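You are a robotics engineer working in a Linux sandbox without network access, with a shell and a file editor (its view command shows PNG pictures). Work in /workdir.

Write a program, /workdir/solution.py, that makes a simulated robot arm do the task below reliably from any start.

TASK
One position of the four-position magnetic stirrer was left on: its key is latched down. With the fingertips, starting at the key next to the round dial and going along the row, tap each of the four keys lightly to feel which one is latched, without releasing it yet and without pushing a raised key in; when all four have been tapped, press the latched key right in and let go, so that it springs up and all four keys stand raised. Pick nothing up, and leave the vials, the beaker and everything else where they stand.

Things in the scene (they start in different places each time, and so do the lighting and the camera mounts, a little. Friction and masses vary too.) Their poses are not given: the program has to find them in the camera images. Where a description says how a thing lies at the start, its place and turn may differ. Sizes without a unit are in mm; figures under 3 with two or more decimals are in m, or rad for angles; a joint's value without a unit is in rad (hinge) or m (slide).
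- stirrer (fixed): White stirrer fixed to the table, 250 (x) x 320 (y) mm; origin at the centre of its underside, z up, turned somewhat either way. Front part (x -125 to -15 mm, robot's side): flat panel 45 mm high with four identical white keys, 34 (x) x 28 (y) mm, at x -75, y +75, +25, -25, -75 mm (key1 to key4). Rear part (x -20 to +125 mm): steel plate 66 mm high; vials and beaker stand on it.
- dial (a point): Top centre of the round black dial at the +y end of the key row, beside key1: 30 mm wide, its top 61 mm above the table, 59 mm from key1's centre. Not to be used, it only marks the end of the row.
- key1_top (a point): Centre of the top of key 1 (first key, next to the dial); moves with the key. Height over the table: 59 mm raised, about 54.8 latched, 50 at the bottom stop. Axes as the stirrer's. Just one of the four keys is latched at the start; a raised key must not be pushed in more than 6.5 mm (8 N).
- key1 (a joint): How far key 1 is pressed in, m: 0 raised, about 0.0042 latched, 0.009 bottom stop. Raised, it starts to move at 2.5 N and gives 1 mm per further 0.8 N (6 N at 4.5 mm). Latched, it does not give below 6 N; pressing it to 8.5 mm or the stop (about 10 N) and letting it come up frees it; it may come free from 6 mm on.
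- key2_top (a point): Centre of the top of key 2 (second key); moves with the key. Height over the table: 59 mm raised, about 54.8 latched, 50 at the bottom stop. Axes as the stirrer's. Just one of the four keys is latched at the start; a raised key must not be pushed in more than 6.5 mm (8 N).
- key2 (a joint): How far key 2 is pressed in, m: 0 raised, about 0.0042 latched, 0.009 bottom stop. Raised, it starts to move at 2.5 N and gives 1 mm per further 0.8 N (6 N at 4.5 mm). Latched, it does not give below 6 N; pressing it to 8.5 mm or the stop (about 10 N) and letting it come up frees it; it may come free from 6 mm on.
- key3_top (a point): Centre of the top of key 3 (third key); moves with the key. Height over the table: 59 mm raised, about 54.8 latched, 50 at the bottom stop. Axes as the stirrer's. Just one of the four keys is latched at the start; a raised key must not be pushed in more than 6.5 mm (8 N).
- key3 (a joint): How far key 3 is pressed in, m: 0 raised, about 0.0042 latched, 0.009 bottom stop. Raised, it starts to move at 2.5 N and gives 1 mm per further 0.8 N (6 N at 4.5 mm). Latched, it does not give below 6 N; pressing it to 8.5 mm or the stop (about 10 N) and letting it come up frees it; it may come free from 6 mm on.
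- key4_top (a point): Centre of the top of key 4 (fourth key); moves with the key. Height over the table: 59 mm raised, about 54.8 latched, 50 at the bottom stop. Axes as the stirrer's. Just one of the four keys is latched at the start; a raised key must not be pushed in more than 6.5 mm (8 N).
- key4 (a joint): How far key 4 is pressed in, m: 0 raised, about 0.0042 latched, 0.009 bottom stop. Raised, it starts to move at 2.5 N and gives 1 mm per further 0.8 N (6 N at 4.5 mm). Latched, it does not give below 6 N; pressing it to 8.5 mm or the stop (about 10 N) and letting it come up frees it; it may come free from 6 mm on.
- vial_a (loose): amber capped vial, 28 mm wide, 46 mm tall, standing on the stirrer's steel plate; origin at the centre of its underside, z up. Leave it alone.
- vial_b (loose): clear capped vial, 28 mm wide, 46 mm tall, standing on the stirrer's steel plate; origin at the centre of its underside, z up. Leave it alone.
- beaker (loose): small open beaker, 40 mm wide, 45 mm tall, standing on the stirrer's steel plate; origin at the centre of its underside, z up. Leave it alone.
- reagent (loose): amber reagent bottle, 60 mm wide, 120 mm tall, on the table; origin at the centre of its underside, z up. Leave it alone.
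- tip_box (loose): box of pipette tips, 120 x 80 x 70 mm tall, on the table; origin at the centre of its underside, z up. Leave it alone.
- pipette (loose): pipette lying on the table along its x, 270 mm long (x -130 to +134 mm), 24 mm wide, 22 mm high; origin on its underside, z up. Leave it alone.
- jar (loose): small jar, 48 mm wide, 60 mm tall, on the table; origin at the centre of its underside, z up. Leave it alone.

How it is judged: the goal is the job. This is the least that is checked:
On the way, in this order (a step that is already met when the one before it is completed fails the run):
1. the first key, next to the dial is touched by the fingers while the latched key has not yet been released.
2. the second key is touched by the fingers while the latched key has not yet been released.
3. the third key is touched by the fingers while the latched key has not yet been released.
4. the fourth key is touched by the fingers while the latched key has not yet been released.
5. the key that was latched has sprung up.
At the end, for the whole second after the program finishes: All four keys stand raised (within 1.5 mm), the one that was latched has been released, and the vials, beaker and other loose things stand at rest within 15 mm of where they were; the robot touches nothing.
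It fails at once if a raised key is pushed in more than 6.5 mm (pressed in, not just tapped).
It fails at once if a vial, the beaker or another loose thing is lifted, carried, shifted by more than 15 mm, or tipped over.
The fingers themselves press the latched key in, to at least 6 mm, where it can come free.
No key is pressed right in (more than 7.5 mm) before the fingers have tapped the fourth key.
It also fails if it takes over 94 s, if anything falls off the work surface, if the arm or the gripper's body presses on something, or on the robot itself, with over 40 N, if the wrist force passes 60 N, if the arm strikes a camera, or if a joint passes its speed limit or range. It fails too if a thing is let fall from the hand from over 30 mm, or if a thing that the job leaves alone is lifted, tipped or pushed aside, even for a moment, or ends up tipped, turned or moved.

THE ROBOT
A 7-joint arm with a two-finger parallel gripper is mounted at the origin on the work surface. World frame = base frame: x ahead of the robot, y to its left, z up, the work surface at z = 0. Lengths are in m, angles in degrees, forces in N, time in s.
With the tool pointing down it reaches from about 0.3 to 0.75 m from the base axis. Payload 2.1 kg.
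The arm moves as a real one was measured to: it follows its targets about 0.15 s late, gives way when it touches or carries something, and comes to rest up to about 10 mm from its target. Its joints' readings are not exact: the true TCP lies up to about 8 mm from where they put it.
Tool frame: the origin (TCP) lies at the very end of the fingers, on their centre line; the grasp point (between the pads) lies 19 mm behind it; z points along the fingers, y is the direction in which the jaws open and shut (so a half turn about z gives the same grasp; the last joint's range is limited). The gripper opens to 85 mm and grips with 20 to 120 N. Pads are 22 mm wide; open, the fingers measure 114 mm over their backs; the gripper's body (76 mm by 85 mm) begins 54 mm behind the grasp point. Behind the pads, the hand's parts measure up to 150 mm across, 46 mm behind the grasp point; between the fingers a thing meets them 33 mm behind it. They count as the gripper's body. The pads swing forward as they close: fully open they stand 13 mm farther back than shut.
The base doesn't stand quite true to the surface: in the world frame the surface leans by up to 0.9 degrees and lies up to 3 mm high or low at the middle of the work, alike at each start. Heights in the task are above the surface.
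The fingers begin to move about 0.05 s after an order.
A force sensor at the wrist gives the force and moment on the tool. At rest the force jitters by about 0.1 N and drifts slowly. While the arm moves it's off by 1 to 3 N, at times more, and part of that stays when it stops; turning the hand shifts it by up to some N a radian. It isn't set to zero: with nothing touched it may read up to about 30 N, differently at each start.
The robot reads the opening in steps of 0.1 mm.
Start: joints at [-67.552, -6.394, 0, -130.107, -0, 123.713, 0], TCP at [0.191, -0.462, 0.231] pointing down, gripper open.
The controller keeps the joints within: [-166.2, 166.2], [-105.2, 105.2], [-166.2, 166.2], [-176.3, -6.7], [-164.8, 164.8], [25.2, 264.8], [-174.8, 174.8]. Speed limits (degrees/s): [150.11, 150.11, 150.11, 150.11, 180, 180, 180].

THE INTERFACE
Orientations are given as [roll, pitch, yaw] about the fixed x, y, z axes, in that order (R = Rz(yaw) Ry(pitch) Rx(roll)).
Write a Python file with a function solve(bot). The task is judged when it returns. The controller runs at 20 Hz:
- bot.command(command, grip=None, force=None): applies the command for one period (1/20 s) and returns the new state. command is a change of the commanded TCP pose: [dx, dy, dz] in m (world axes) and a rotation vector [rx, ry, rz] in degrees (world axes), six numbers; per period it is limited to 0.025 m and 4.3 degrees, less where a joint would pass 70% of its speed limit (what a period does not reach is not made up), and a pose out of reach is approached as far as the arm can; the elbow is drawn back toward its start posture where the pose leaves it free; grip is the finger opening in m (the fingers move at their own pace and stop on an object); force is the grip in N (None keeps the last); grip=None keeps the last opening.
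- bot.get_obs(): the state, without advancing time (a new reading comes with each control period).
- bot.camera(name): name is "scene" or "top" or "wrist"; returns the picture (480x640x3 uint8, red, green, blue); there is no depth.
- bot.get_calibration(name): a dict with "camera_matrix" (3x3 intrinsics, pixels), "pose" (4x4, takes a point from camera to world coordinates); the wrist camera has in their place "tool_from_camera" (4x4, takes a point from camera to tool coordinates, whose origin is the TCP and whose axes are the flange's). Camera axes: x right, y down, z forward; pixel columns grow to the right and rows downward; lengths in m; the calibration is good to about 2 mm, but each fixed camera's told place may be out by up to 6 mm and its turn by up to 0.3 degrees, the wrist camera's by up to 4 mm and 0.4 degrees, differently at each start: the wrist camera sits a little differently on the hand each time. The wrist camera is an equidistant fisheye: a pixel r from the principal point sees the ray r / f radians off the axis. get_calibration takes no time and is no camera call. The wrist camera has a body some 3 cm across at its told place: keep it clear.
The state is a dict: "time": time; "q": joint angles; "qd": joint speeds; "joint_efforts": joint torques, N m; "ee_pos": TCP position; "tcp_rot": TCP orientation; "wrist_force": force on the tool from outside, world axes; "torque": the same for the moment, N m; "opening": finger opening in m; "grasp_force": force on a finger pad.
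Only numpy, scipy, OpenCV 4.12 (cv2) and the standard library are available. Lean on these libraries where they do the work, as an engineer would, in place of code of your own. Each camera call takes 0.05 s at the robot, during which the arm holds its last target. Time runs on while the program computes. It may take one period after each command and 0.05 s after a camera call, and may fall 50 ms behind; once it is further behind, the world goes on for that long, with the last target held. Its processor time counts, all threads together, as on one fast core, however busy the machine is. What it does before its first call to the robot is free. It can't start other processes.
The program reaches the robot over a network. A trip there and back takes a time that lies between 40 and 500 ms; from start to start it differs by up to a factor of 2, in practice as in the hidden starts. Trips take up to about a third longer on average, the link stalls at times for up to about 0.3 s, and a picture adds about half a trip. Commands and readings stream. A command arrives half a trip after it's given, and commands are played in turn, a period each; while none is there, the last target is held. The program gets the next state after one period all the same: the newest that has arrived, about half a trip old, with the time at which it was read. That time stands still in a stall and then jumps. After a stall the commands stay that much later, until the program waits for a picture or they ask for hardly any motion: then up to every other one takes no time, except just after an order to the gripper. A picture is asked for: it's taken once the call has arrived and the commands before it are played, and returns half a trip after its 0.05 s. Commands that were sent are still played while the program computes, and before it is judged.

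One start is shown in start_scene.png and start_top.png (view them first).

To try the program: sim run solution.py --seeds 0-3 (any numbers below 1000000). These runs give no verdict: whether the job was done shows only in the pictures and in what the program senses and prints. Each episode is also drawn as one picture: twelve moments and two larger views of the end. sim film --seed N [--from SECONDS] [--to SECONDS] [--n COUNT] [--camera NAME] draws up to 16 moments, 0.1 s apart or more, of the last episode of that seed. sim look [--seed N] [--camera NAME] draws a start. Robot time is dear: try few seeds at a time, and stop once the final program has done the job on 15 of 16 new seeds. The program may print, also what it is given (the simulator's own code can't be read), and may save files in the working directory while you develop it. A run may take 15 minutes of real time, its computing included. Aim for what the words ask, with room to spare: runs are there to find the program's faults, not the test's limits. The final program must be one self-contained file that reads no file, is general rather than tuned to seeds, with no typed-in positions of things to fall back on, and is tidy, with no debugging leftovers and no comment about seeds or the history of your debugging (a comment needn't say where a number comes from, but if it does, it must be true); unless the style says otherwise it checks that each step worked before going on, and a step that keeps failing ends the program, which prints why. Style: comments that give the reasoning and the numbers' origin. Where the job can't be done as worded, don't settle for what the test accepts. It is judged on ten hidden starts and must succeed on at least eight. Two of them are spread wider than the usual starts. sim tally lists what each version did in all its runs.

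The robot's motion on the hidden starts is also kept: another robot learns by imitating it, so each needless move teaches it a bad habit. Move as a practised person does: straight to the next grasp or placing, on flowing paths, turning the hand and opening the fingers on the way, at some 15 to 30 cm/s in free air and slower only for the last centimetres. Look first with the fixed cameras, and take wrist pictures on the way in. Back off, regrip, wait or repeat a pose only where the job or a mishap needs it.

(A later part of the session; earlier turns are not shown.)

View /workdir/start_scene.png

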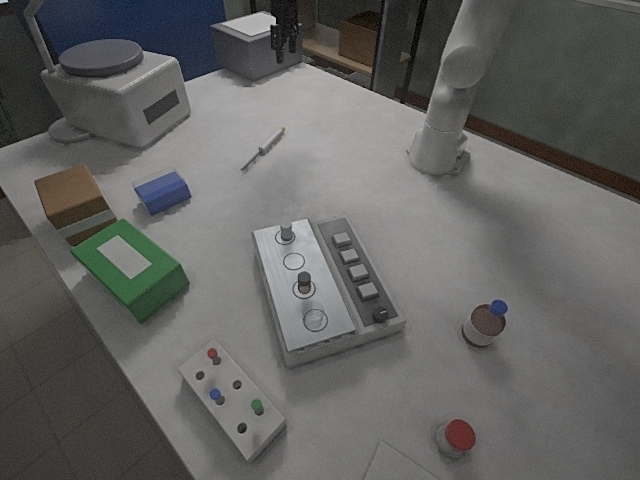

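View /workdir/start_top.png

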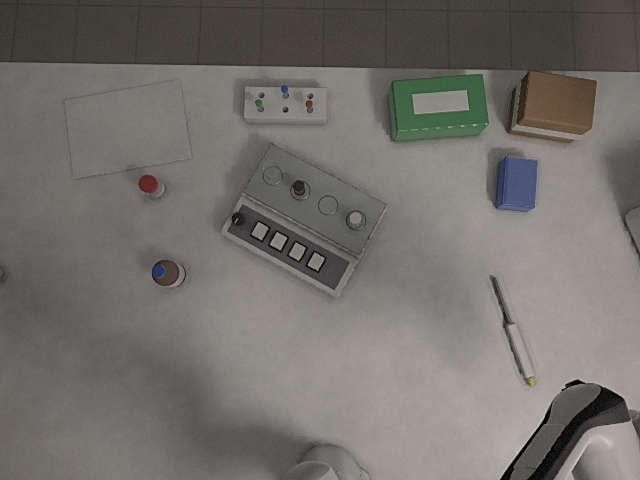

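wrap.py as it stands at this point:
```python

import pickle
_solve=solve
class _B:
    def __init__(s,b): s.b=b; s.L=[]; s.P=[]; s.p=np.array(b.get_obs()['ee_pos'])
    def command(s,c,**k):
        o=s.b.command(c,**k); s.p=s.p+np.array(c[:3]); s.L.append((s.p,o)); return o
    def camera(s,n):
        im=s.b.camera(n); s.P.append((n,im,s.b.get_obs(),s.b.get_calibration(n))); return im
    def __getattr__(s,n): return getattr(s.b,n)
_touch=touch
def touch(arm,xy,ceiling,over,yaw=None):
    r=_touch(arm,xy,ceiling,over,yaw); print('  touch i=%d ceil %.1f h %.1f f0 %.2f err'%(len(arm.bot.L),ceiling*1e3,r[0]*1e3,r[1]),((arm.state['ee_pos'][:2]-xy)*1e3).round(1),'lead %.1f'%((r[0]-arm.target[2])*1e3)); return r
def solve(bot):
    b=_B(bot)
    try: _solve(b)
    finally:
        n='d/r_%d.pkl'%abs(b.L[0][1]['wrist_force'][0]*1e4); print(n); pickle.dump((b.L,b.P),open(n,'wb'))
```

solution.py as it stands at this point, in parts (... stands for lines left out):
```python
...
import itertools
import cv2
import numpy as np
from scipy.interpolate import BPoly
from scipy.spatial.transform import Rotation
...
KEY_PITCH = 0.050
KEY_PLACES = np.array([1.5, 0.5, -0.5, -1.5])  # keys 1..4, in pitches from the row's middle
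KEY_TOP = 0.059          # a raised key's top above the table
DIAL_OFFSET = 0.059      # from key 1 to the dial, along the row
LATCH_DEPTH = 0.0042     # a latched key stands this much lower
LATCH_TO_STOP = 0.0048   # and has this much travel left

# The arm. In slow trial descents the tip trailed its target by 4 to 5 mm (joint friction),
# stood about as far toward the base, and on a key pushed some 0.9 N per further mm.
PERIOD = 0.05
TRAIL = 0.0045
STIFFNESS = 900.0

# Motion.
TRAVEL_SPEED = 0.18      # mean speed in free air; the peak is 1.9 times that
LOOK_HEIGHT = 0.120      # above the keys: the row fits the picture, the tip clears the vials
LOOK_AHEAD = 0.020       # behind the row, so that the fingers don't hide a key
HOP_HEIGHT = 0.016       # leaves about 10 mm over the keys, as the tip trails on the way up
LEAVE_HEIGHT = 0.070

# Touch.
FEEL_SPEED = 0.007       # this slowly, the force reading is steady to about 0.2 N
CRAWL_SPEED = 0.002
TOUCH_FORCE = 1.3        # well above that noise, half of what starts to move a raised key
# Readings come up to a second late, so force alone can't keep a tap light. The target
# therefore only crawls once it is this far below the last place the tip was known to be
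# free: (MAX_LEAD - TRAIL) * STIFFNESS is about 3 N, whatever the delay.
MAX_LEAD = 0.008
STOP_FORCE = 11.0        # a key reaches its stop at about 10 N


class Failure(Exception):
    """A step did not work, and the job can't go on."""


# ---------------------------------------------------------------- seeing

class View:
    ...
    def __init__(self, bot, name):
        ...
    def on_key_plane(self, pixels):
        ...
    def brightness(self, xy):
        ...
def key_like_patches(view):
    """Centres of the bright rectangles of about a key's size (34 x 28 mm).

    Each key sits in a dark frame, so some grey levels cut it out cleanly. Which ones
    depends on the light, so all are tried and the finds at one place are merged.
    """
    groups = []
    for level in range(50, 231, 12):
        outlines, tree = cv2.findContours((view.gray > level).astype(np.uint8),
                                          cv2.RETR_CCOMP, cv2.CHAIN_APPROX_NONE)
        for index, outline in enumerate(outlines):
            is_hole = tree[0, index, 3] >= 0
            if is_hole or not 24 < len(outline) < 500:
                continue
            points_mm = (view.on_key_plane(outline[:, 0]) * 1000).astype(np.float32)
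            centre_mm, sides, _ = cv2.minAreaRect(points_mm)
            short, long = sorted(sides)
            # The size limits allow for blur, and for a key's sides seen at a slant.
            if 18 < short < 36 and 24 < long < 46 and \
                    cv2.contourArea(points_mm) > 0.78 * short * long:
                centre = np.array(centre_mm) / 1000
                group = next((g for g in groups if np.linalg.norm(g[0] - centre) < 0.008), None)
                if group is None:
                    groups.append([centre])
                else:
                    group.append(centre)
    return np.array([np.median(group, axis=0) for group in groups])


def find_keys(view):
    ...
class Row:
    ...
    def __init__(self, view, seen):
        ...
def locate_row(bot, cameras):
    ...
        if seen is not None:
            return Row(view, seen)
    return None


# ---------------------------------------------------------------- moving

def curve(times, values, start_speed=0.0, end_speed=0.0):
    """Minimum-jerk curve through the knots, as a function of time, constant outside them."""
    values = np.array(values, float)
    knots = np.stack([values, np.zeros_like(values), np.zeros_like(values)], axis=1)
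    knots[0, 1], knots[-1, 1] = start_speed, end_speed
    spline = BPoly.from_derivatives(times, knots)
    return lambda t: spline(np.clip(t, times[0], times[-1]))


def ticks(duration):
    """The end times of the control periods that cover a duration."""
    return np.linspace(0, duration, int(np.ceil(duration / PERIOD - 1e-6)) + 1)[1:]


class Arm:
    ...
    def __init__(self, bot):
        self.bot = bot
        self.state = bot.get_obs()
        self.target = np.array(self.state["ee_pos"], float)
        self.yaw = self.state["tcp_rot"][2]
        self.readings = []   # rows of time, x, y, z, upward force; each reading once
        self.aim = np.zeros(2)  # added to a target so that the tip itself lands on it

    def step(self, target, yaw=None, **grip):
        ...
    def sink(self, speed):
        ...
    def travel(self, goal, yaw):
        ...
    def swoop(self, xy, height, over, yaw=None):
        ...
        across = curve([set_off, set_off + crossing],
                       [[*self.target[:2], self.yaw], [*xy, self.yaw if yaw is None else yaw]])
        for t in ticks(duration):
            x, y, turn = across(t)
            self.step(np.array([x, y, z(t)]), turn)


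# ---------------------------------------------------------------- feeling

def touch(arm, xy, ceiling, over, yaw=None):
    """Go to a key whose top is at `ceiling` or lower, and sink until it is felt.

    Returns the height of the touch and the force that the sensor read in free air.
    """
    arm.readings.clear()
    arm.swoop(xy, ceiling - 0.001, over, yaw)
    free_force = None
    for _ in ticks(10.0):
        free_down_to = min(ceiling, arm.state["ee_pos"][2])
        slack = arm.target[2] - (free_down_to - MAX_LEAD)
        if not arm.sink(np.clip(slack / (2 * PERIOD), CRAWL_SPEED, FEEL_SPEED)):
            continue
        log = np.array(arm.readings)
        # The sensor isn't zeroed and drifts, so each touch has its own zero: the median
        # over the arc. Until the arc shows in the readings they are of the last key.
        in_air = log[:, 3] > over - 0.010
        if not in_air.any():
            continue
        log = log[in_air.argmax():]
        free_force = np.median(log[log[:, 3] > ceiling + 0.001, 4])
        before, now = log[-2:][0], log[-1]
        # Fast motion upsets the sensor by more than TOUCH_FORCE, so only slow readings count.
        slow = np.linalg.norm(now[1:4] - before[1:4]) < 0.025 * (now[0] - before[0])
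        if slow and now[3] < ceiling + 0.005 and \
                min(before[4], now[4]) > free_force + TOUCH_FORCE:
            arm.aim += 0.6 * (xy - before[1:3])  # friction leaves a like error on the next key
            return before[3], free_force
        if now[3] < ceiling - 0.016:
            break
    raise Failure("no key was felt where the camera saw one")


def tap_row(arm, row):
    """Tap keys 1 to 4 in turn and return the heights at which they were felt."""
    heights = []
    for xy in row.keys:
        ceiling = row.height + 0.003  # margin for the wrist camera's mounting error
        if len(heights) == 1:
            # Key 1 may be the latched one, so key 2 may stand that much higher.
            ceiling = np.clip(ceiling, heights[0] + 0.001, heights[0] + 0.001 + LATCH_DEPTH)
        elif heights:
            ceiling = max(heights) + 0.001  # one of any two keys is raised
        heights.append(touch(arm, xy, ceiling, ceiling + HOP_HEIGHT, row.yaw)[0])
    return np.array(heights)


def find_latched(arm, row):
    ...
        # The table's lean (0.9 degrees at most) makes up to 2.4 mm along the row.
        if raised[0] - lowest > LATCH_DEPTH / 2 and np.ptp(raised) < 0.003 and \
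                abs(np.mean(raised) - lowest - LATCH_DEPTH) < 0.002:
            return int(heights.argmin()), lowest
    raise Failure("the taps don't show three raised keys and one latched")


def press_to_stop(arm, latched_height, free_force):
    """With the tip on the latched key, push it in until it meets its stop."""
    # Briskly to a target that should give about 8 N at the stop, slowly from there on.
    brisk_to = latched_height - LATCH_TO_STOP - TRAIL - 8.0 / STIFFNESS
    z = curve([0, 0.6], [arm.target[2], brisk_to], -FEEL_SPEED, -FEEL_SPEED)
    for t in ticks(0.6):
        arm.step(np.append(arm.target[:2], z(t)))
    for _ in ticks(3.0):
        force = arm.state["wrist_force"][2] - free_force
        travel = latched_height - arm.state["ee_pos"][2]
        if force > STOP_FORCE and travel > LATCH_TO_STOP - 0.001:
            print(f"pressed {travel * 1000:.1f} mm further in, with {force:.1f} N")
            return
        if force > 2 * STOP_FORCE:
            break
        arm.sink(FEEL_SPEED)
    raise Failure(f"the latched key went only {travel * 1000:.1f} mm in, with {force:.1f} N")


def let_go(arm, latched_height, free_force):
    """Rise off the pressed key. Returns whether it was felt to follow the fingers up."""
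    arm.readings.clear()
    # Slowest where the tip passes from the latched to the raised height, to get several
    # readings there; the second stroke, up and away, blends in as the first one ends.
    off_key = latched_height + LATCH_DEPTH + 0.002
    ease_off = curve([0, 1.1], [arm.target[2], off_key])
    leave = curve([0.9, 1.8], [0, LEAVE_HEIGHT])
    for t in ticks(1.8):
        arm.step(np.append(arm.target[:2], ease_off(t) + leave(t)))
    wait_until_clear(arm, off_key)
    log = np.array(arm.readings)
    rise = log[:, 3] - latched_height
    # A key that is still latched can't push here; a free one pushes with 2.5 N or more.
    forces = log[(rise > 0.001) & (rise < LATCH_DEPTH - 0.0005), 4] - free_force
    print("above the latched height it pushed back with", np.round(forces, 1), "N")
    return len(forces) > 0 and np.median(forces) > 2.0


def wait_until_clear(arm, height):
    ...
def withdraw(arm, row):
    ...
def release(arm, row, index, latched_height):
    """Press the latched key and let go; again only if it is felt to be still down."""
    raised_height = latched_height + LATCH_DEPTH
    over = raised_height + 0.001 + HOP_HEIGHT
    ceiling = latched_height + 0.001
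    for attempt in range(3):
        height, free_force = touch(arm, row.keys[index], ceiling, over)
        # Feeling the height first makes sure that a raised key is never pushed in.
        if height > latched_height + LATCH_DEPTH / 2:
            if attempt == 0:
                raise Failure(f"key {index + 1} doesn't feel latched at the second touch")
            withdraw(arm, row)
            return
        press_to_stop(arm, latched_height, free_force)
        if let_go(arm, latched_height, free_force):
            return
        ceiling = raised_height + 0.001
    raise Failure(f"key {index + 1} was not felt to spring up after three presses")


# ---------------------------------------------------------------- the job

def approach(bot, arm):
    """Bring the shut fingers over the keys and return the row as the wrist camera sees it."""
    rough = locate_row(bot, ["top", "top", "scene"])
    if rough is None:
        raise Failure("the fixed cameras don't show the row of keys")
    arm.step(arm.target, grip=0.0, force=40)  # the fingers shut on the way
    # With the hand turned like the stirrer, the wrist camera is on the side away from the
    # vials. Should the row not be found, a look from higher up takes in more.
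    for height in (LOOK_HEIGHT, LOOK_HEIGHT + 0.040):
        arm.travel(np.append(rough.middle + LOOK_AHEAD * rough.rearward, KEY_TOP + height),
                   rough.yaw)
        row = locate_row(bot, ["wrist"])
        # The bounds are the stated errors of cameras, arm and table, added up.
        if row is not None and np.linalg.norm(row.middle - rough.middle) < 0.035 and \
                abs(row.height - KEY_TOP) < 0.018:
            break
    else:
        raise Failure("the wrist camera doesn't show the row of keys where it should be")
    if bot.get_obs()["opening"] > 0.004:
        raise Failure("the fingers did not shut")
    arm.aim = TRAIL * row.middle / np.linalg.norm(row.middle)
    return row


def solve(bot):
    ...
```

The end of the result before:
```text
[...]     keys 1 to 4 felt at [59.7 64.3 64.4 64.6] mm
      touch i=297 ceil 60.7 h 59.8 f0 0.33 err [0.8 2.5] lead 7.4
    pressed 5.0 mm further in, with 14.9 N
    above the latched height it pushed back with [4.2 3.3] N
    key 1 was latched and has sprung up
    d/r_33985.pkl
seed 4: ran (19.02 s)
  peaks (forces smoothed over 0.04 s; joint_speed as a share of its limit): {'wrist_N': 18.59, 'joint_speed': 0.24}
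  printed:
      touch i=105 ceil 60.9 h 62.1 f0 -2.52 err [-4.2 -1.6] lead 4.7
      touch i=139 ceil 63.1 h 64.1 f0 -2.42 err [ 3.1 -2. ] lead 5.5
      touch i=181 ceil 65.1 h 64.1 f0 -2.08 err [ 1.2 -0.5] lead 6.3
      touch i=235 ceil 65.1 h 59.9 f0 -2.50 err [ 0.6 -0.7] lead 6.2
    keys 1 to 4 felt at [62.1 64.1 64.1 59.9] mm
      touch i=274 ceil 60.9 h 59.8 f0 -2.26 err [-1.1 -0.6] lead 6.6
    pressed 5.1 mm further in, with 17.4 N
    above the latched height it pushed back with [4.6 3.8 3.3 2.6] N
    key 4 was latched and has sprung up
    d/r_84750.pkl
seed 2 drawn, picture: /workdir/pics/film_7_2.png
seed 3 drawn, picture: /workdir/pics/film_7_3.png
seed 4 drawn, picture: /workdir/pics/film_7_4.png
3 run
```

```bash
cd /workdir; cat > pl.py <<'E'
import pickle,sys,numpy as np,cv2
out=[]
for n in sys.argv[1:]:
    L,P=pickle.load(open('d/r_%s.pkl'%n,'rb'))
    c=np.array([l[0] for l in L])*1e3; p=np.array([l[1]['ee_pos'] for l in L])*1e3; f=np.array([l[1]['wrist_force'][2] for l in L]); f-=np.median(f[:50])
    im=np.full((480,1900,3),255,np.uint8); X=(np.arange(len(L))-50)*5.5
    def Y(z): return 470-(z-35)*7
    for z in range(35,100,5): cv2.line(im,(0,int(Y(z))),(1900,int(Y(z))),(220,220,220)); cv2.putText(im,'%d/%.1fN'%(z,(z-40)/2),(0,int(Y(z))),0,.4,(0,0,0))
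    for i in range(60,len(L),20): cv2.line(im,(int(X[i]),0),(int(X[i]),480),(220,220,220)); cv2.putText(im,str(i),(int(X[i]),12),0,.4,(0,0,0))
    for y,col in ((c[:,2],(255,0,0)),(p[:,2],(0,0,0)),(40+2*f,(0,0,255)),(80+(p[:,1]-p[80,1])/10+15,(0,160,0))):
        cv2.polylines(im,[np.c_[X,Y(y)].astype(np.int32)],False,col,1,cv2.LINE_AA)
    out.append(im)
    cv2.imwrite('d/wr_%s.png'%n,P[-1][1][...,::-1])
cv2.imwrite('d/p.png',np.vstack(out))
E
python3 pl.py 2517 33985 84750
```

View /workdir/d/p.png

View /workdir/pics/film_7_4.png

View /workdir/d/wr_84750.png

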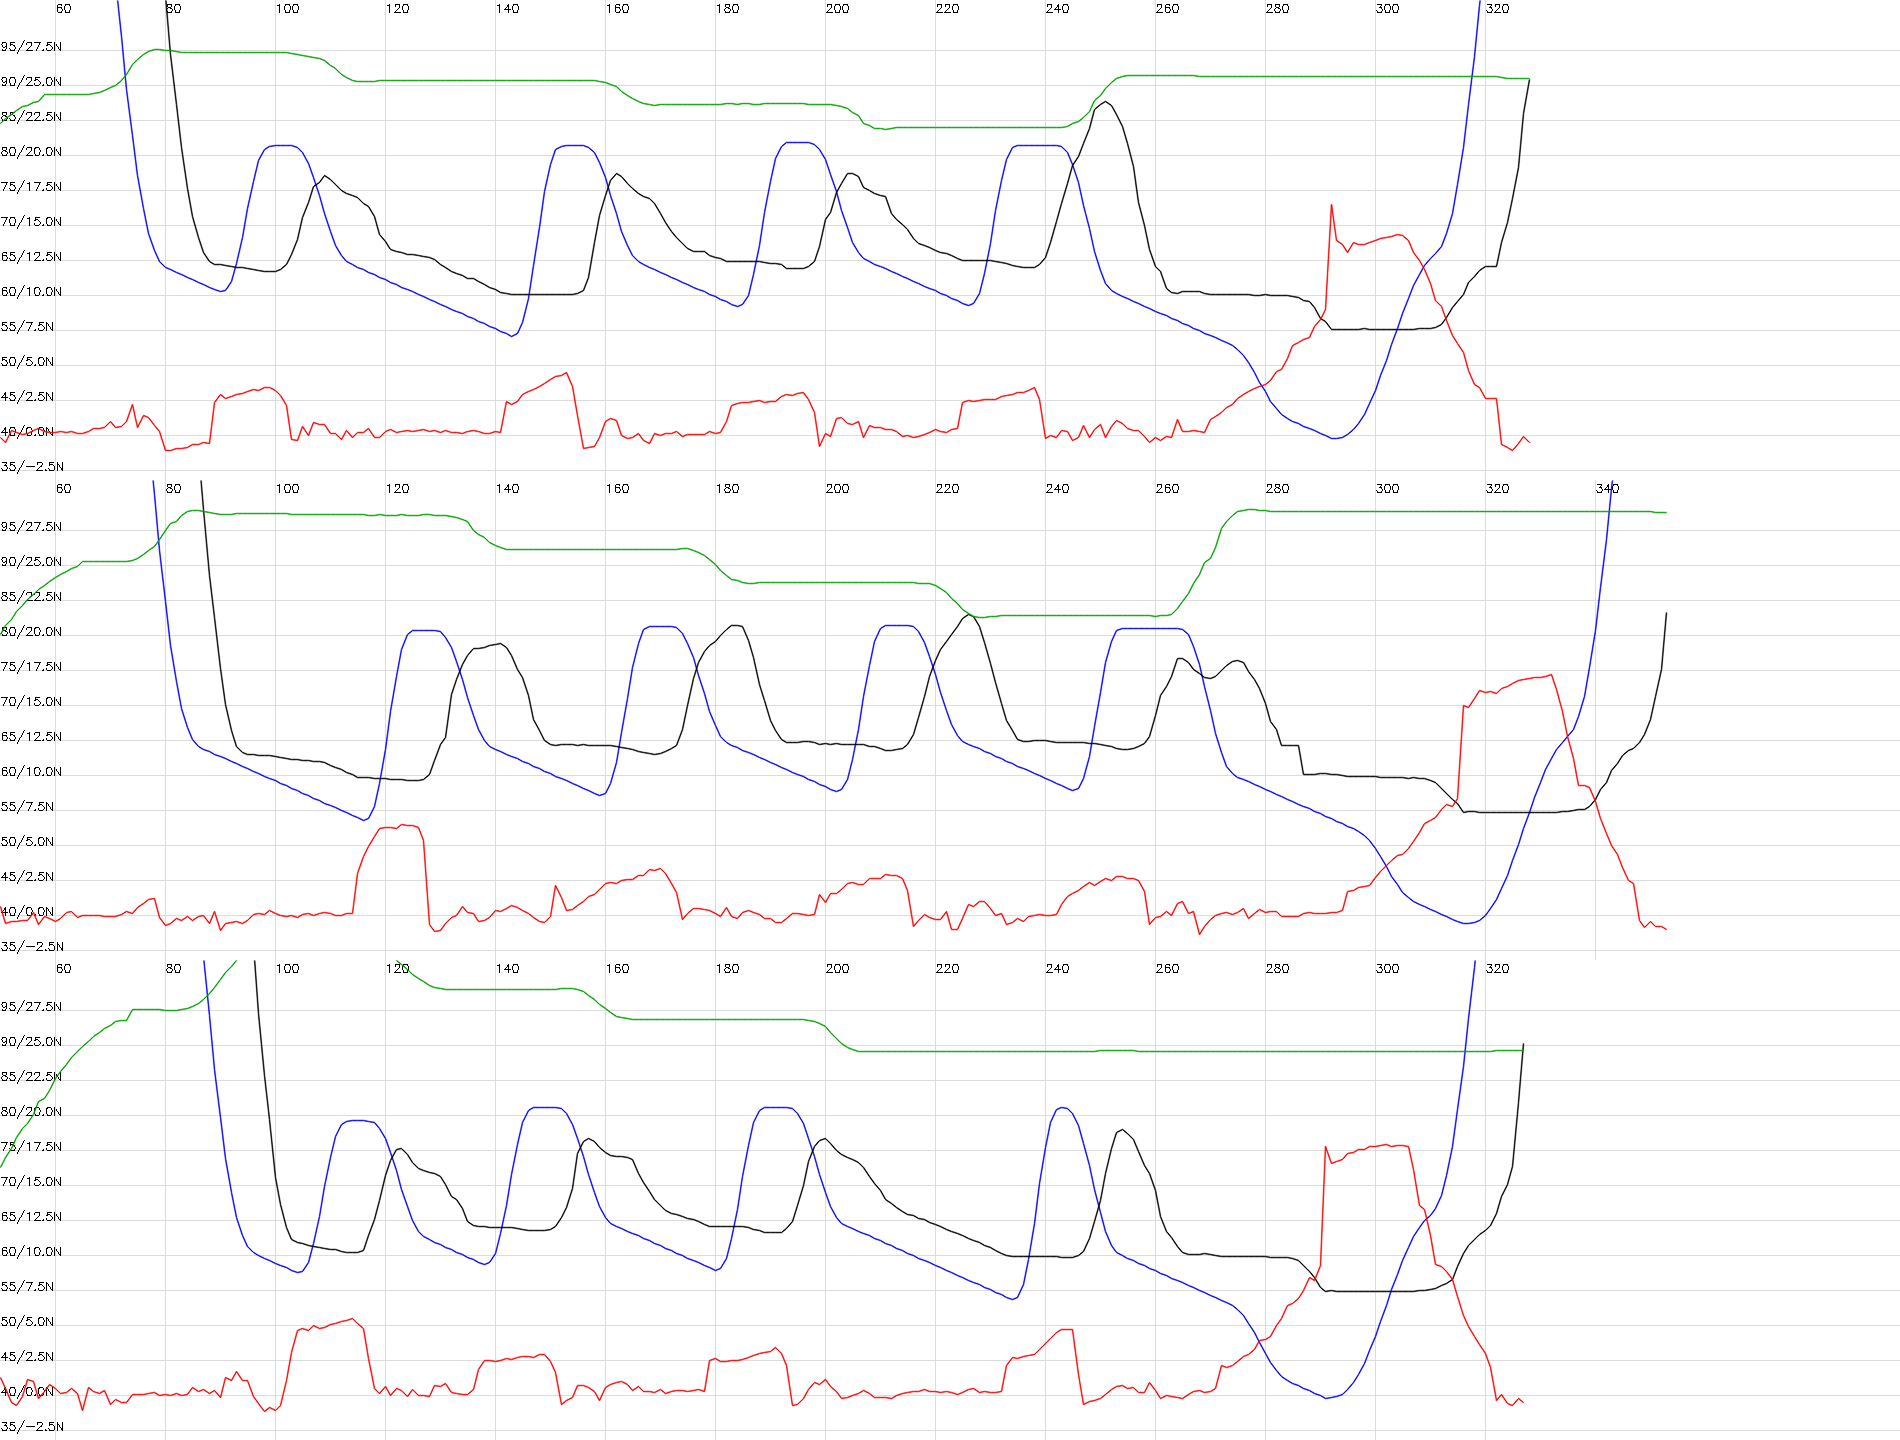

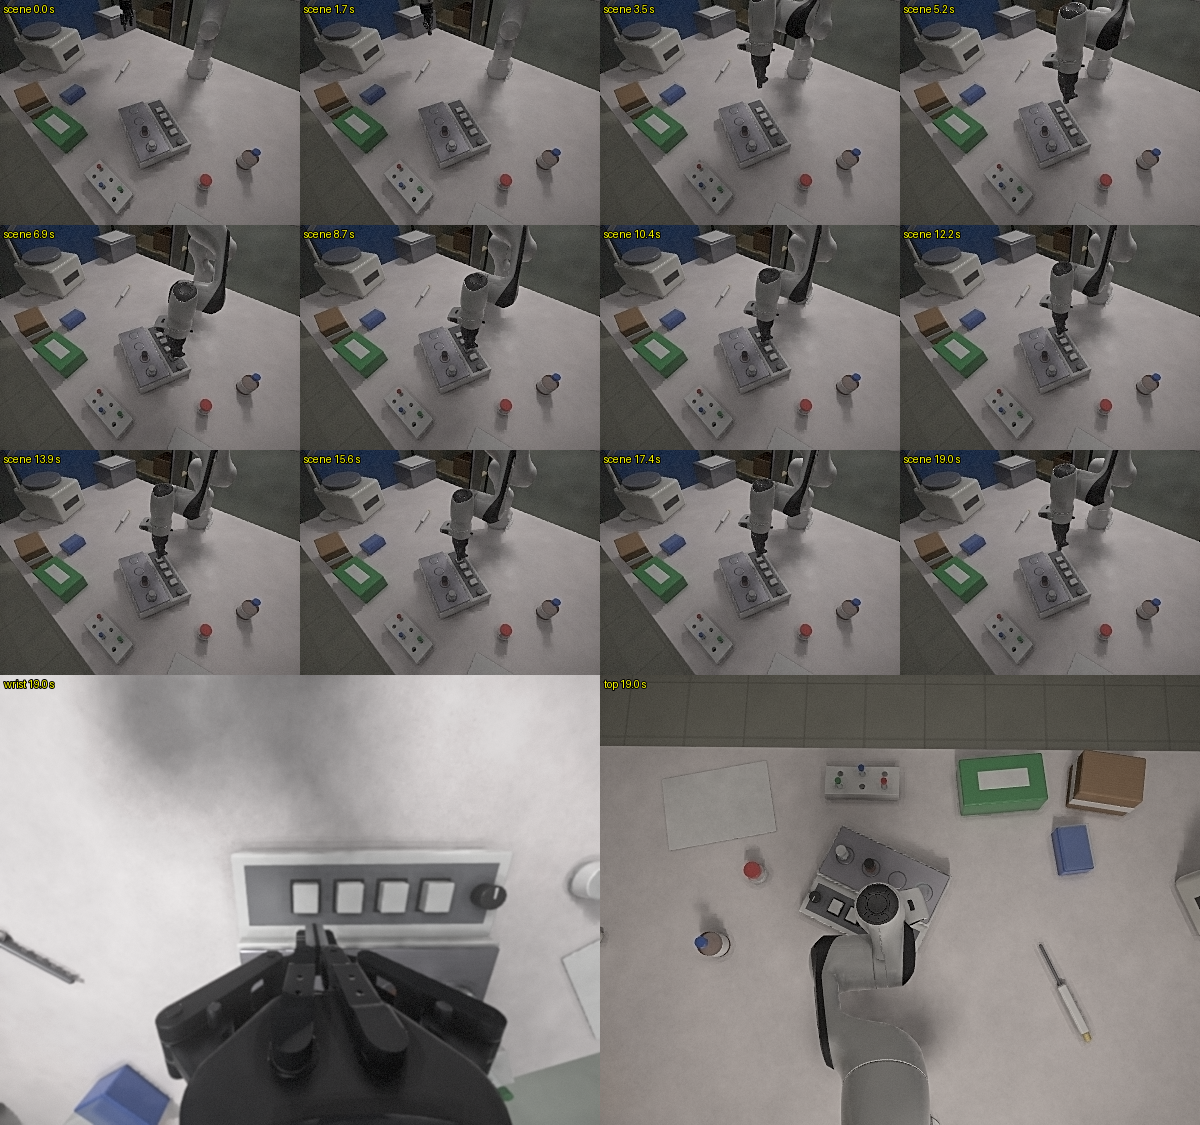

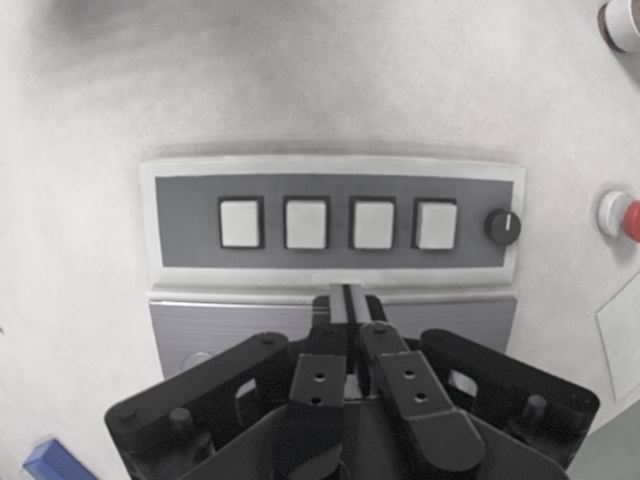

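```bash
cd /workdir; cat > ed.py <<'E'
s=open('solution.py').read()
def rep(a,b):
    global s
    assert s.count(a)==1,a
    s=s.replace(a,b)
def between(a,b,new):
    global s
    i=s.index(a); j=s.index(b,i); s=s[:i]+new+s[j:]
rep("TRAVEL_SPEED = 0.18      # mean speed in free air; the peak is 1.9 times that\n",
    "TRAVEL_SPEED = 0.28\nRAMP_TIME = 0.8          # gentle enough for the arm to have settled for the wrist picture\n")
between("# Touch.","STOP_FORCE",'''# Touch.
FEEL_SPEED = 0.007       # this slowly, the force reading is steady to about 0.2 N
TOUCH_FORCE = 1.3        # well above that noise, half of what starts to move a raised key
# A touch is reported late, and the target sinks on meanwhile. The speed is lowered to keep
# that to this much: a tap of 3 or 4 N, short of the 6 N at which the latched key gives.
OVERRUN = 0.0022
# The keys may stand this much higher than the wrist camera puts them: 4 mm for its mounting,
# 4 mm because their white sides and the latched key make the row look farther away.
HEIGHT_DOUBT = 0.008
''')
between("def curve(","def ticks(",'''def curve(times, values, speeds=None):
    """Minimum-jerk curve through the knots (at rest there, unless speeds are given).

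    Returns a function of time that is constant before the first and after the last knot.
    """
    values = np.array(values, float)
    zeros = np.zeros_like(values)
    knots = np.stack([values, zeros if speeds is None else speeds, zeros], axis=1)
    spline = BPoly.from_derivatives(times, knots)
    return lambda t: spline(np.clip(t, times[0], times[-1]))


''')
rep("        self.aim = np.zeros(2)  # added to a target so that the tip itself lands on it\n",
    "        self.aim = np.zeros(2)  # added to a target so that the tip itself lands on it\n        self.feel_speed = FEEL_SPEED\n")
between("    def sink(","# ---------------------------------------------------------------- feeling",'''    def step_to_height(self, height):
        return self.step(np.append(self.target[:2], height))

    def sink(self, speed):
        return self.step_to_height(self.target[2] - speed * PERIOD)

    def travel(self, goal, yaw):
        """Straight to a pose in free air. Returns how late, in s, the readings followed."""
        start = np.append(self.target, self.yaw)
        change = np.append(goal, yaw) - start
        distance = max(np.linalg.norm(change[:3]), 1e-6)
        duration = max(distance / TRAVEL_SPEED + RAMP_TIME, 1.0)
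        ramp = min(RAMP_TIME, 0.45 * duration)
        rate = 1 / (duration - ramp)
        progress = curve([0, ramp, duration - ramp, duration],
                         [0, rate * ramp / 2, 1 - rate * ramp / 2, 1], [0, rate, rate, 0])
        gaps = []
        for share in progress(ticks(duration)):
            pose = start + share * change
            self.step(pose[:3], pose[3])
            gaps.append(np.linalg.norm(self.target - self.state["ee_pos"]))
        # The larger gaps are those at full speed; the very largest may be a stall's.
        return np.percentile(gaps, 75) / (rate * distance)

    def swoop(self, xy, height, over, yaw):
        """One arc by way of the height `over` to above a key, ending at the feeling speed."""
        xy = xy + self.aim
        distance = np.linalg.norm(xy - self.target[:2])
        crossing = 0.45 + distance / TRAVEL_SPEED
        rise, fall = 0.45, 0.55
        # Coming off a key, the first half of the rise only unloads it, so the crossing waits.
        set_off = 0.25
        if self.target[2] >= over:  # from well above
            set_off, times, heights = 0.0, [0, crossing + fall], [height]
        elif distance < KEY_PITCH / 2:  # the same key once more
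            times, heights = [0, rise, rise + fall], [over, height]
        else:
            times, heights = [0, rise, crossing, crossing + fall], [over, over, height]
        z = curve(times, [self.target[2], *heights], [0] * len(heights) + [-self.feel_speed])
        across = curve([set_off, set_off + crossing], [[*self.target[:2], self.yaw], [*xy, yaw]])
        for t in ticks(times[-1]):
            x, y, turn = across(t)
            self.step(np.array([x, y, z(t)]), turn)


''')
between("def touch(","def tap_row",'''def touch(arm, xy, yaw, ceiling, over):
    """Go to a key whose top is at `ceiling` or lower, and sink until it is felt.

    Returns the height of the touch and the force that the sensor read in free air.
    """
    arm.readings.clear()
    arm.swoop(xy, ceiling - 0.001, over, yaw)
    informed = True
    for _ in ticks(12.0):
        # Never sink blind: hold while the link stalls or the readings are of the last key.
        informed = arm.sink(arm.feel_speed if informed else 0.0)
        log = np.array(arm.readings).reshape(-1, 5)
        in_air = log[:, 3] > over - HOP_HEIGHT + 0.003
        informed = informed and in_air.any()
        if not informed:
            continue
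        # The sensor isn't zeroed and drifts, so each touch has its own zero: the median
        # over the arc that led to it.
        log = log[in_air.argmax():]
        free_force = np.median(log[log[:, 3] > ceiling + 0.001, 4])
        before, now = log[-2:][0], log[-1]
        # Fast motion upsets the sensor by more than TOUCH_FORCE, so only slow readings count.
        slow = np.linalg.norm(now[1:4] - before[1:4]) < 0.025 * (now[0] - before[0])
        if slow and now[3] < ceiling + 0.005 and \\
                min(before[4], now[4]) > free_force + TOUCH_FORCE:
            arm.aim += 0.6 * (xy - before[1:3])  # friction leaves a like error on the next key
            return before[3], free_force
        if now[3] < ceiling - 2 * HEIGHT_DOUBT - LATCH_DEPTH:
            break
    raise Failure("no key was felt where the camera saw one")


''')
rep("row.height + 0.003  # margin for the wrist camera's mounting error","row.height + HEIGHT_DOUBT")
rep("touch(arm, xy, ceiling, ceiling + HOP_HEIGHT, row.yaw)","touch(arm, xy, row.yaw, ceiling, ceiling + HOP_HEIGHT)")
rep("touch(arm, row.keys[index], ceiling, over)","touch(arm, row.keys[index], row.yaw, ceiling, over)")
between("    # Briskly to a target","    for _ in ticks(3.0)",'''    # Briskly to a target that should give about 6 N at the stop, slowly from there on.
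    brisk_to = latched_height - LATCH_TO_STOP - TRAIL - 6.0 / STIFFNESS
    z = curve([0, 0.5], [arm.target[2], brisk_to], [-arm.feel_speed, -FEEL_SPEED])
    for height in z(ticks(0.5)):
        arm.step_to_height(height)
''')
between("    # Slowest where the tip","    log = np.array(arm.readings)\n    rise",'''    # Unload the key, pass from its latched to its raised height slowly enough for several
    # readings, then up and away.
    off_key = latched_height + LATCH_DEPTH + 0.002
    z = curve([0, 0.6, 1.0, 1.8],
              [arm.target[2], latched_height - 0.001, off_key, off_key + LEAVE_HEIGHT],
              [0, 0.018, 0.018, 0])
    for height in z(ticks(1.8)):
        arm.step_to_height(height)
    wait_until_clear(arm, off_key)
''')
rep('np.median(forces) > 2.0','np.median(forces) > TOUCH_FORCE')
between("    # With the hand turned","    if bot.get_obs()[\"opening\"]",'''    # With the hand turned like the stirrer, the wrist camera is on the side away from the vials.
    lookout = np.append(rough.middle + LOOK_AHEAD * rough.rearward, KEY_TOP + LOOK_HEIGHT)
    delay = arm.travel(lookout, rough.yaw)
    arm.feel_speed = np.clip(OVERRUN / delay, 0.0025, FEEL_SPEED)
    row = locate_row(bot, ["wrist"])
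    if not agrees(row, rough):
        arm.travel(lookout + [0, 0, 0.040], rough.yaw)  # from higher up it takes in more
        row = locate_row(bot, ["wrist"])
    if not agrees(row, rough):
        raise Failure("the wrist camera doesn't show the row of keys where it should be")
''')
rep("def approach(bot, arm):",'''def agrees(row, rough):
    """Whether the wrist camera's row is within the summed errors of cameras, arm and table."""
    return row is not None and np.linalg.norm(row.middle - rough.middle) < 0.035 and \\
        abs(row.height - KEY_TOP) < 0.018


def approach(bot, arm):''')
open('solution.py','w').write(s)
w=open('wrap.py').read()
w=w.replace("def touch(arm,xy,ceiling,over,yaw=None)","def touch(arm,xy,yaw,ceiling,over)").replace("_touch(arm,xy,ceiling,over,yaw)","_touch(arm,xy,yaw,ceiling,over)").replace("'lead %.1f'%((r[0]-arm.target[2])*1e3)","'lead %.1f v %.1f'%((r[0]-arm.target[2])*1e3,arm.feel_speed*1e3)")
open('wrap.py','w').write(w)
E
python3 ed.py; cat solution.py wrap.py > dev.py; sim run dev.py --seeds 3-4,13,25 | tee o.txt; python3 pl.py $(grep -o 'r_[0-9]*' o.txt | cut -c3-)
```

View /workdir/d/p.png

```text
seed 3: ran (22.12 s)
  peaks (forces smoothed over 0.04 s; joint_speed as a share of its limit): {'wrist_N': 15.16, 'joint_speed': 0.17}
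  printed:
      touch i=140 ceil 70.1 h 59.8 f0 0.15 err [ 0.4 -3.3] lead 4.9 v 5.1
      touch i=187 ceil 65.0 h 64.3 f0 0.31 err [-1.1 -2.2] lead 6.2 v 5.1
      touch i=234 ceil 65.3 h 64.4 f0 0.31 err [-0.5 -0.3] lead 6.1 v 5.1
      touch i=280 ceil 65.4 h 64.6 f0 0.11 err [-0.2  0.8] lead 5.9 v 5.1
    keys 1 to 4 felt at [59.8 64.3 64.4 64.6] mm
      touch i=335 ceil 60.8 h 59.8 f0 0.09 err [0.6 2.5] lead 6.2 v 5.1
    pressed 5.0 mm further in, with 12.6 N
    above the latched height it pushed back with [5.  4.7 3.7 3.  2.6] N
    key 1 was latched and has sprung up
    d/r_33985.pkl
seed 4: ran (20.46 s)
  peaks (forces smoothed over 0.04 s; joint_speed as a share of its limit): {'wrist_N': 16.54, 'joint_speed': 0.22}
  printed:
      touch i=105 ceil 65.3 h 64.0 f0 -2.64 err [-1.7 -1.7] lead 3.0 v 4.5
      touch i=151 ceil 65.3 h 64.1 f0 -2.28 err [ 1.7 -1.8] lead 4.8 v 4.5
      touch i=197 ceil 65.1 h 64.2 f0 -2.31 err [ 0.6 -1.1] lead 5.1 v 4.5
      touch i=262 ceil 65.2 h 59.9 f0 -2.37 err [ 0.1 -0.1] lead 5.0 v 4.5
    keys 1 to 4 felt at [64.  64.1 64.2 59.9] mm
      touch i=305 ceil 60.9 h 59.8 f0 -2.51 err [-1.5  0.3] lead 5.0 v 4.5
    pressed 5.0 mm further in, with 16.3 N
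    above the latched height it pushed back with [4.1 4.  3.5 2.7] N
    key 4 was latched and has sprung up
    d/r_84750.pkl
seed 13: ran (29.12 s)
  peaks (forces smoothed over 0.04 s; joint_speed as a share of its limit): {'wrist_N': 14.88, 'joint_speed': 0.24}
  printed:
      touch i=162 ceil 71.9 h 64.2 f0 4.78 err [-0.3 -4. ] lead 5.0 v 3.8
      touch i=273 ceil 69.4 h 59.7 f0 5.18 err [ 1.  -0.3] lead 6.5 v 3.8
      touch i=331 ceil 65.2 h 64.1 f0 4.94 err [ 0.9 -1.3] lead 6.2 v 3.8
      touch i=390 ceil 65.2 h 64.1 f0 4.98 err [-0.1  0.3] lead 6.5 v 3.8
    keys 1 to 4 felt at [64.2 59.7 64.1 64.1] mm
      touch i=457 ceil 60.7 h 59.6 f0 4.94 err [-1.3  2.2] lead 6.1 v 3.8
    pressed 5.0 mm further in, with 11.2 N
    above the latched height it pushed back with [4.4 4.1 4.1] N
    key 2 was latched and has sprung up
    d/r_17524.pkl
seed 25: ran (24.33 s)
  peaks (forces smoothed over 0.04 s; joint_speed as a share of its limit): {'wrist_N': 16.61, 'joint_speed': 0.15}
  printed:
      touch i=120 ceil 72.4 h 65.0 f0 0.50 err [-0.  -0.5] lead 5.6 v 4.6
      touch i=211 ceil 70.2 h 60.9 f0 1.02 err [-2.4 -0.7] lead 7.0 v 4.6
      touch i=264 ceil 66.0 h 65.6 f0 0.81 err [-0.1 -0.4] lead 7.2 v 4.6
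      touch i=316 ceil 66.6 h 65.9 f0 0.60 err [0.2 0.2] lead 6.8 v 4.6
    keys 1 to 4 felt at [65.  60.9 65.6 65.9] mm
      touch i=371 ceil 61.9 h 60.8 f0 0.56 err [1.4 0.2] lead 6.1 v 4.6
    pressed 5.0 mm further in, with 13.7 N
    above the latched height it pushed back with [4.3 3.8 3.4 3.2] N
    key 2 was latched and has sprung up
    d/r_5798.pkl
seed 3 drawn, picture: /workdir/pics/film_11_3.png
seed 4 drawn, picture: /workdir/pics/film_11_4.png
seed 13 drawn, picture: /workdir/pics/film_11_13.png
seed 25 drawn, picture: /workdir/pics/film_11_25.png
4 run
```

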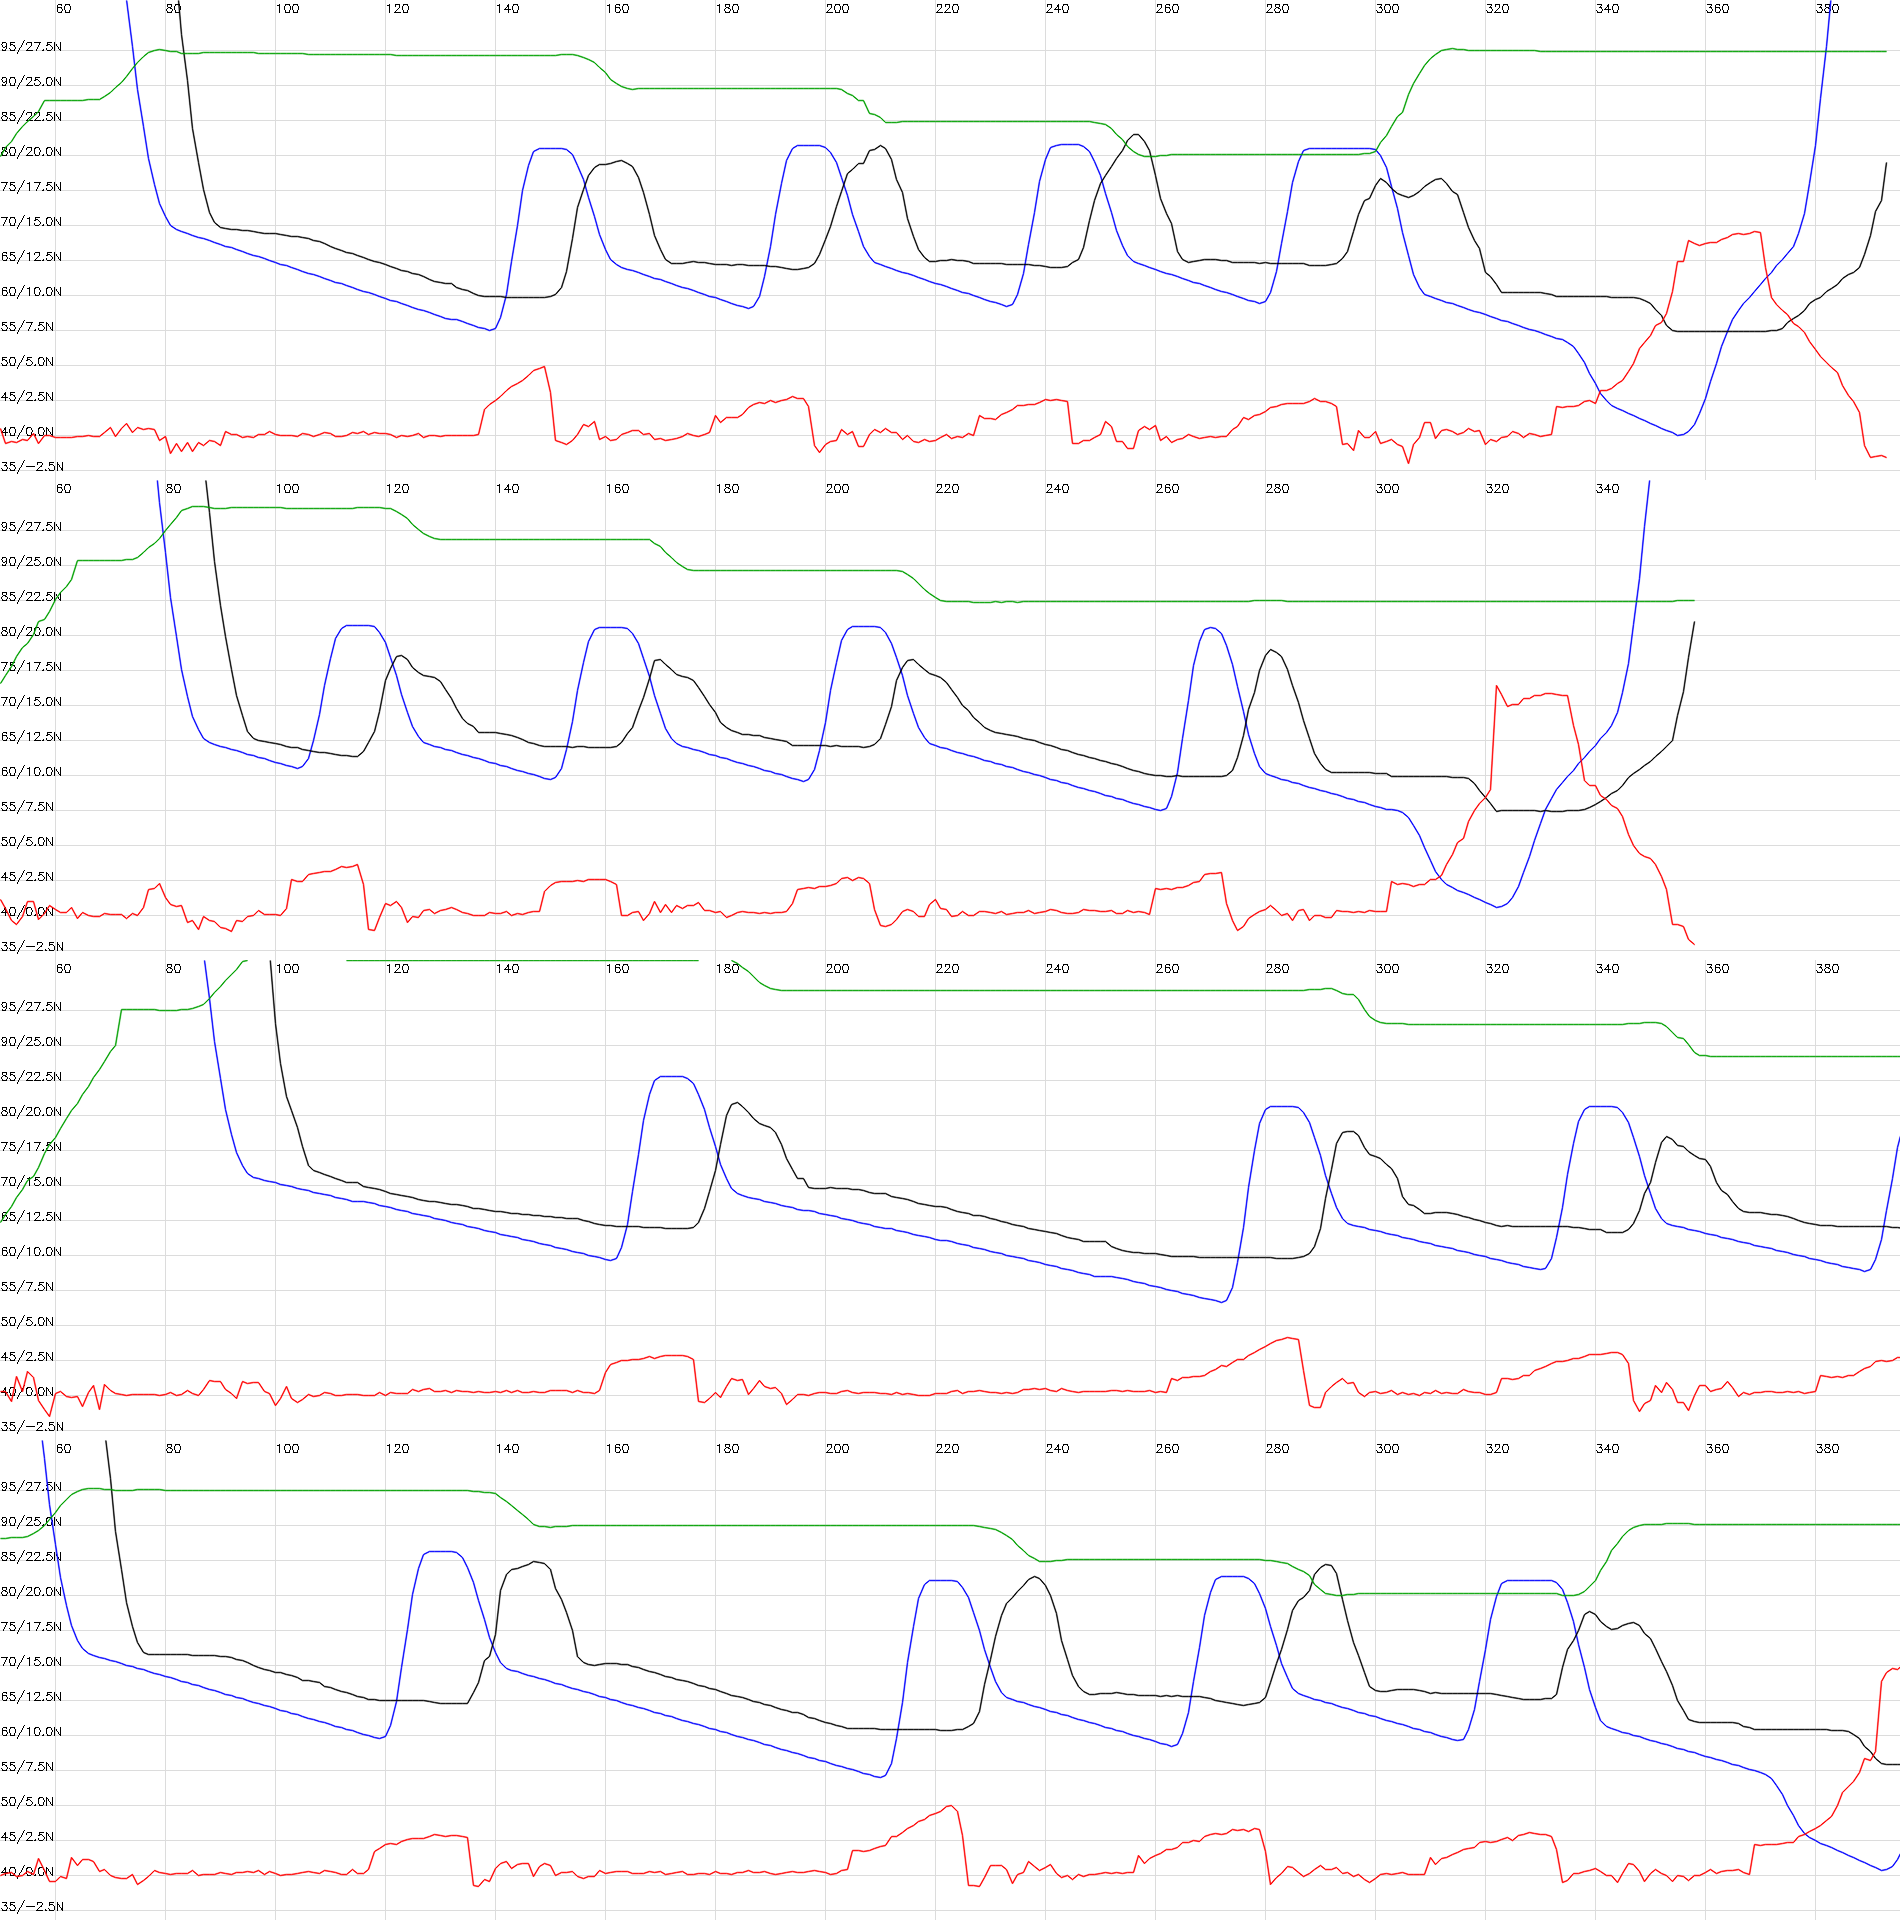

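```bash
cd /workdir; cat > ed2.py <<'E'
s=open('solution.py').read()
def rep(a,b):
    global s
    assert s.count(a)==1,a
    s=s.replace(a,b)
rep("range(50, 231, 12)","range(30, 241, 10)")
rep("    def sink(self, speed):",'''    def readings_from(self, first):
        return np.array(self.readings[first:]).reshape(-1, 5)

    def sink(self, speed):''')
rep("    arm.readings.clear()\n    arm.swoop","    first = len(arm.readings)\n    arm.swoop")
rep("np.array(arm.readings).reshape(-1, 5)","arm.readings_from(first)")
rep("    arm.readings.clear()\n    # Unload","    first = len(arm.readings)\n    # Unload")
rep("log = np.array(arm.readings)\n","log = arm.readings_from(first)\n")
rep("    ceiling = latched_height + 0.001\n    for attempt","    ceiling = latched_height + 0.001\n    arm.feel_speed = FEEL_SPEED  # the latched key no longer has to be spared\n    for attempt")
rep("        press_to_stop(arm, latched_height, free_force)\n",'''        if attempt == 0:
            log = arm.readings_from(0)
            firmest = log[log[:, 3] < raised_height + 0.001, 4].max() - free_force
            print(f"the firmest tap was {firmest:.1f} N")
        press_to_stop(arm, latched_height, free_force)
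''')
rep("a tap of 3 or 4 N, short","a tap of 3 to 5 N, short")
rep("# The arm. In slow trial descents the tip trailed its target by 4 to 5 mm (joint friction),\n# stood about as far toward the base, and on a key pushed some 0.9 N per further mm.",
    "# The arm, as measured in slow descents: the tip trails its target by 4 to 5 mm (joint\n# friction), stands about as far toward the base, and on a key pushes some 0.9 N per further mm.")
rep("# behind the row, so that the fingers don't hide a key","# past the row, so that the fingers don't hide a key")
open('solution.py','w').write(s)
E
python3 ed2.py
for s in $(seq 60 109); do f=$(sim look --seed $s --camera top | awk '{print $2}'); mv $f looks/top_$s.png; done
for s in $(seq 60 69); do f=$(sim look --seed $s --camera scene | awk '{print $2}'); mv $f looks/scene_$s.png; done
cat > t3.py <<'E'
import solution as S, pickle,glob,cv2,numpy as np,time
D=pickle.load(open(sorted(glob.glob('d/g_*'))[0],'rb'))
class B:
    def __init__(s,im): s.im=im
    def camera(s,n): return s.im
    def get_calibration(s,n): return D[n+'_cal']
for cam in('top','scene'):
  for gain in (1,.55,1.5):
    R=[];t=time.time()
    for f in sorted(glob.glob('looks/%s_*'%cam)):
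        r=S.locate_row(B(cv2.convertScaleAbs(cv2.imread(f)[...,::-1].copy(),alpha=gain)),[cam])
        if r is None: print(' none',f)
        else: R.append([*r.middle,r.yaw])
    print(cam,gain,len(R),np.min(R,0).round(2),np.max(R,0).round(2),round((time.time()-t)/len(R),3))
for n in('top','scene'): r=S.locate_row(B(D[n]),[n]); print(n,r and (r.middle,r.yaw))
E
python3 t3.py
cat solution.py wrap.py > dev.py; cat >> dev.py <<'E'
_lg=let_go; _ag=agrees; _n=[0]
def let_go(*a): _lg(*a); return False
def agrees(*a):
    _n[0]+=1; return _n[0]>1 and _ag(*a)
E
sim run dev.py --seeds 35
```

```text
 none looks/top_96.png
top 1 89 [  0.43  -0.26 -38.68] [ 0.6   0.18 34.61] 0.025
 none looks/top_96.png
top 0.55 89 [  0.43  -0.26 -38.67] [ 0.6   0.18 34.6 ] 0.018
 none looks/top_96.png
top 1.5 89 [  0.43  -0.26 -38.64] [ 0.6   0.18 34.6 ] 0.031
 none looks/scene_66.png
scene 1 9 [  0.46  -0.1  -32.35] [ 0.56  0.16 37.95] 0.033
 none looks/scene_66.png
scene 0.55 9 [  0.46  -0.1  -32.27] [ 0.56  0.16 38.02] 0.023
 none looks/scene_66.png
scene 1.5 9 [  0.46  -0.1  -32.28] [ 0.56  0.16 38.04] 0.04
top (array([ 0.55817478, -0.1218314 ]), np.float64(-2.652269451414044))
scene (array([ 0.54829199, -0.12420771]), np.float64(-2.48029158361919))
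seed 35: ran (27.07 s)
  peaks (forces smoothed over 0.04 s; joint_speed as a share of its limit): {'wrist_N': 14.95, 'joint_speed': 0.23}
  printed:
      touch i=135 ceil 67.5 h 64.3 f0 -1.12 err [ 0. -2.] lead 5.4 v 5.3
      touch i=208 ceil 67.5 h 59.9 f0 -0.65 err [-2.3 -1. ] lead 6.3 v 5.3
      touch i=256 ceil 65.3 h 64.5 f0 -0.49 err [ 1.7 -2.1] lead 6.5 v 5.3
      touch i=305 ceil 65.5 h 64.7 f0 -0.80 err [ 0.8 -0.3] lead 6.8 v 5.3
    keys 1 to 4 felt at [64.3 59.9 64.5 64.7] mm
      touch i=354 ceil 60.9 h 59.9 f0 -1.20 err [0.1 3.2] lead 7.4 v 7.0
    the firmest tap was 3.7 N
    pressed 5.0 mm further in, with 11.3 N
    above the latched height it pushed back with [4.8 4.4 3.7 3.3 2.9] N
      touch i=460 ceil 65.1 h 64.4 f0 -1.04 err [-0.1  0.1] lead 7.3 v 7.0
    key 2 was latched and has sprung up
    d/r_43237.pkl
seed 35 drawn, picture: /workdir/pics/film_12_35.png
1 run
```

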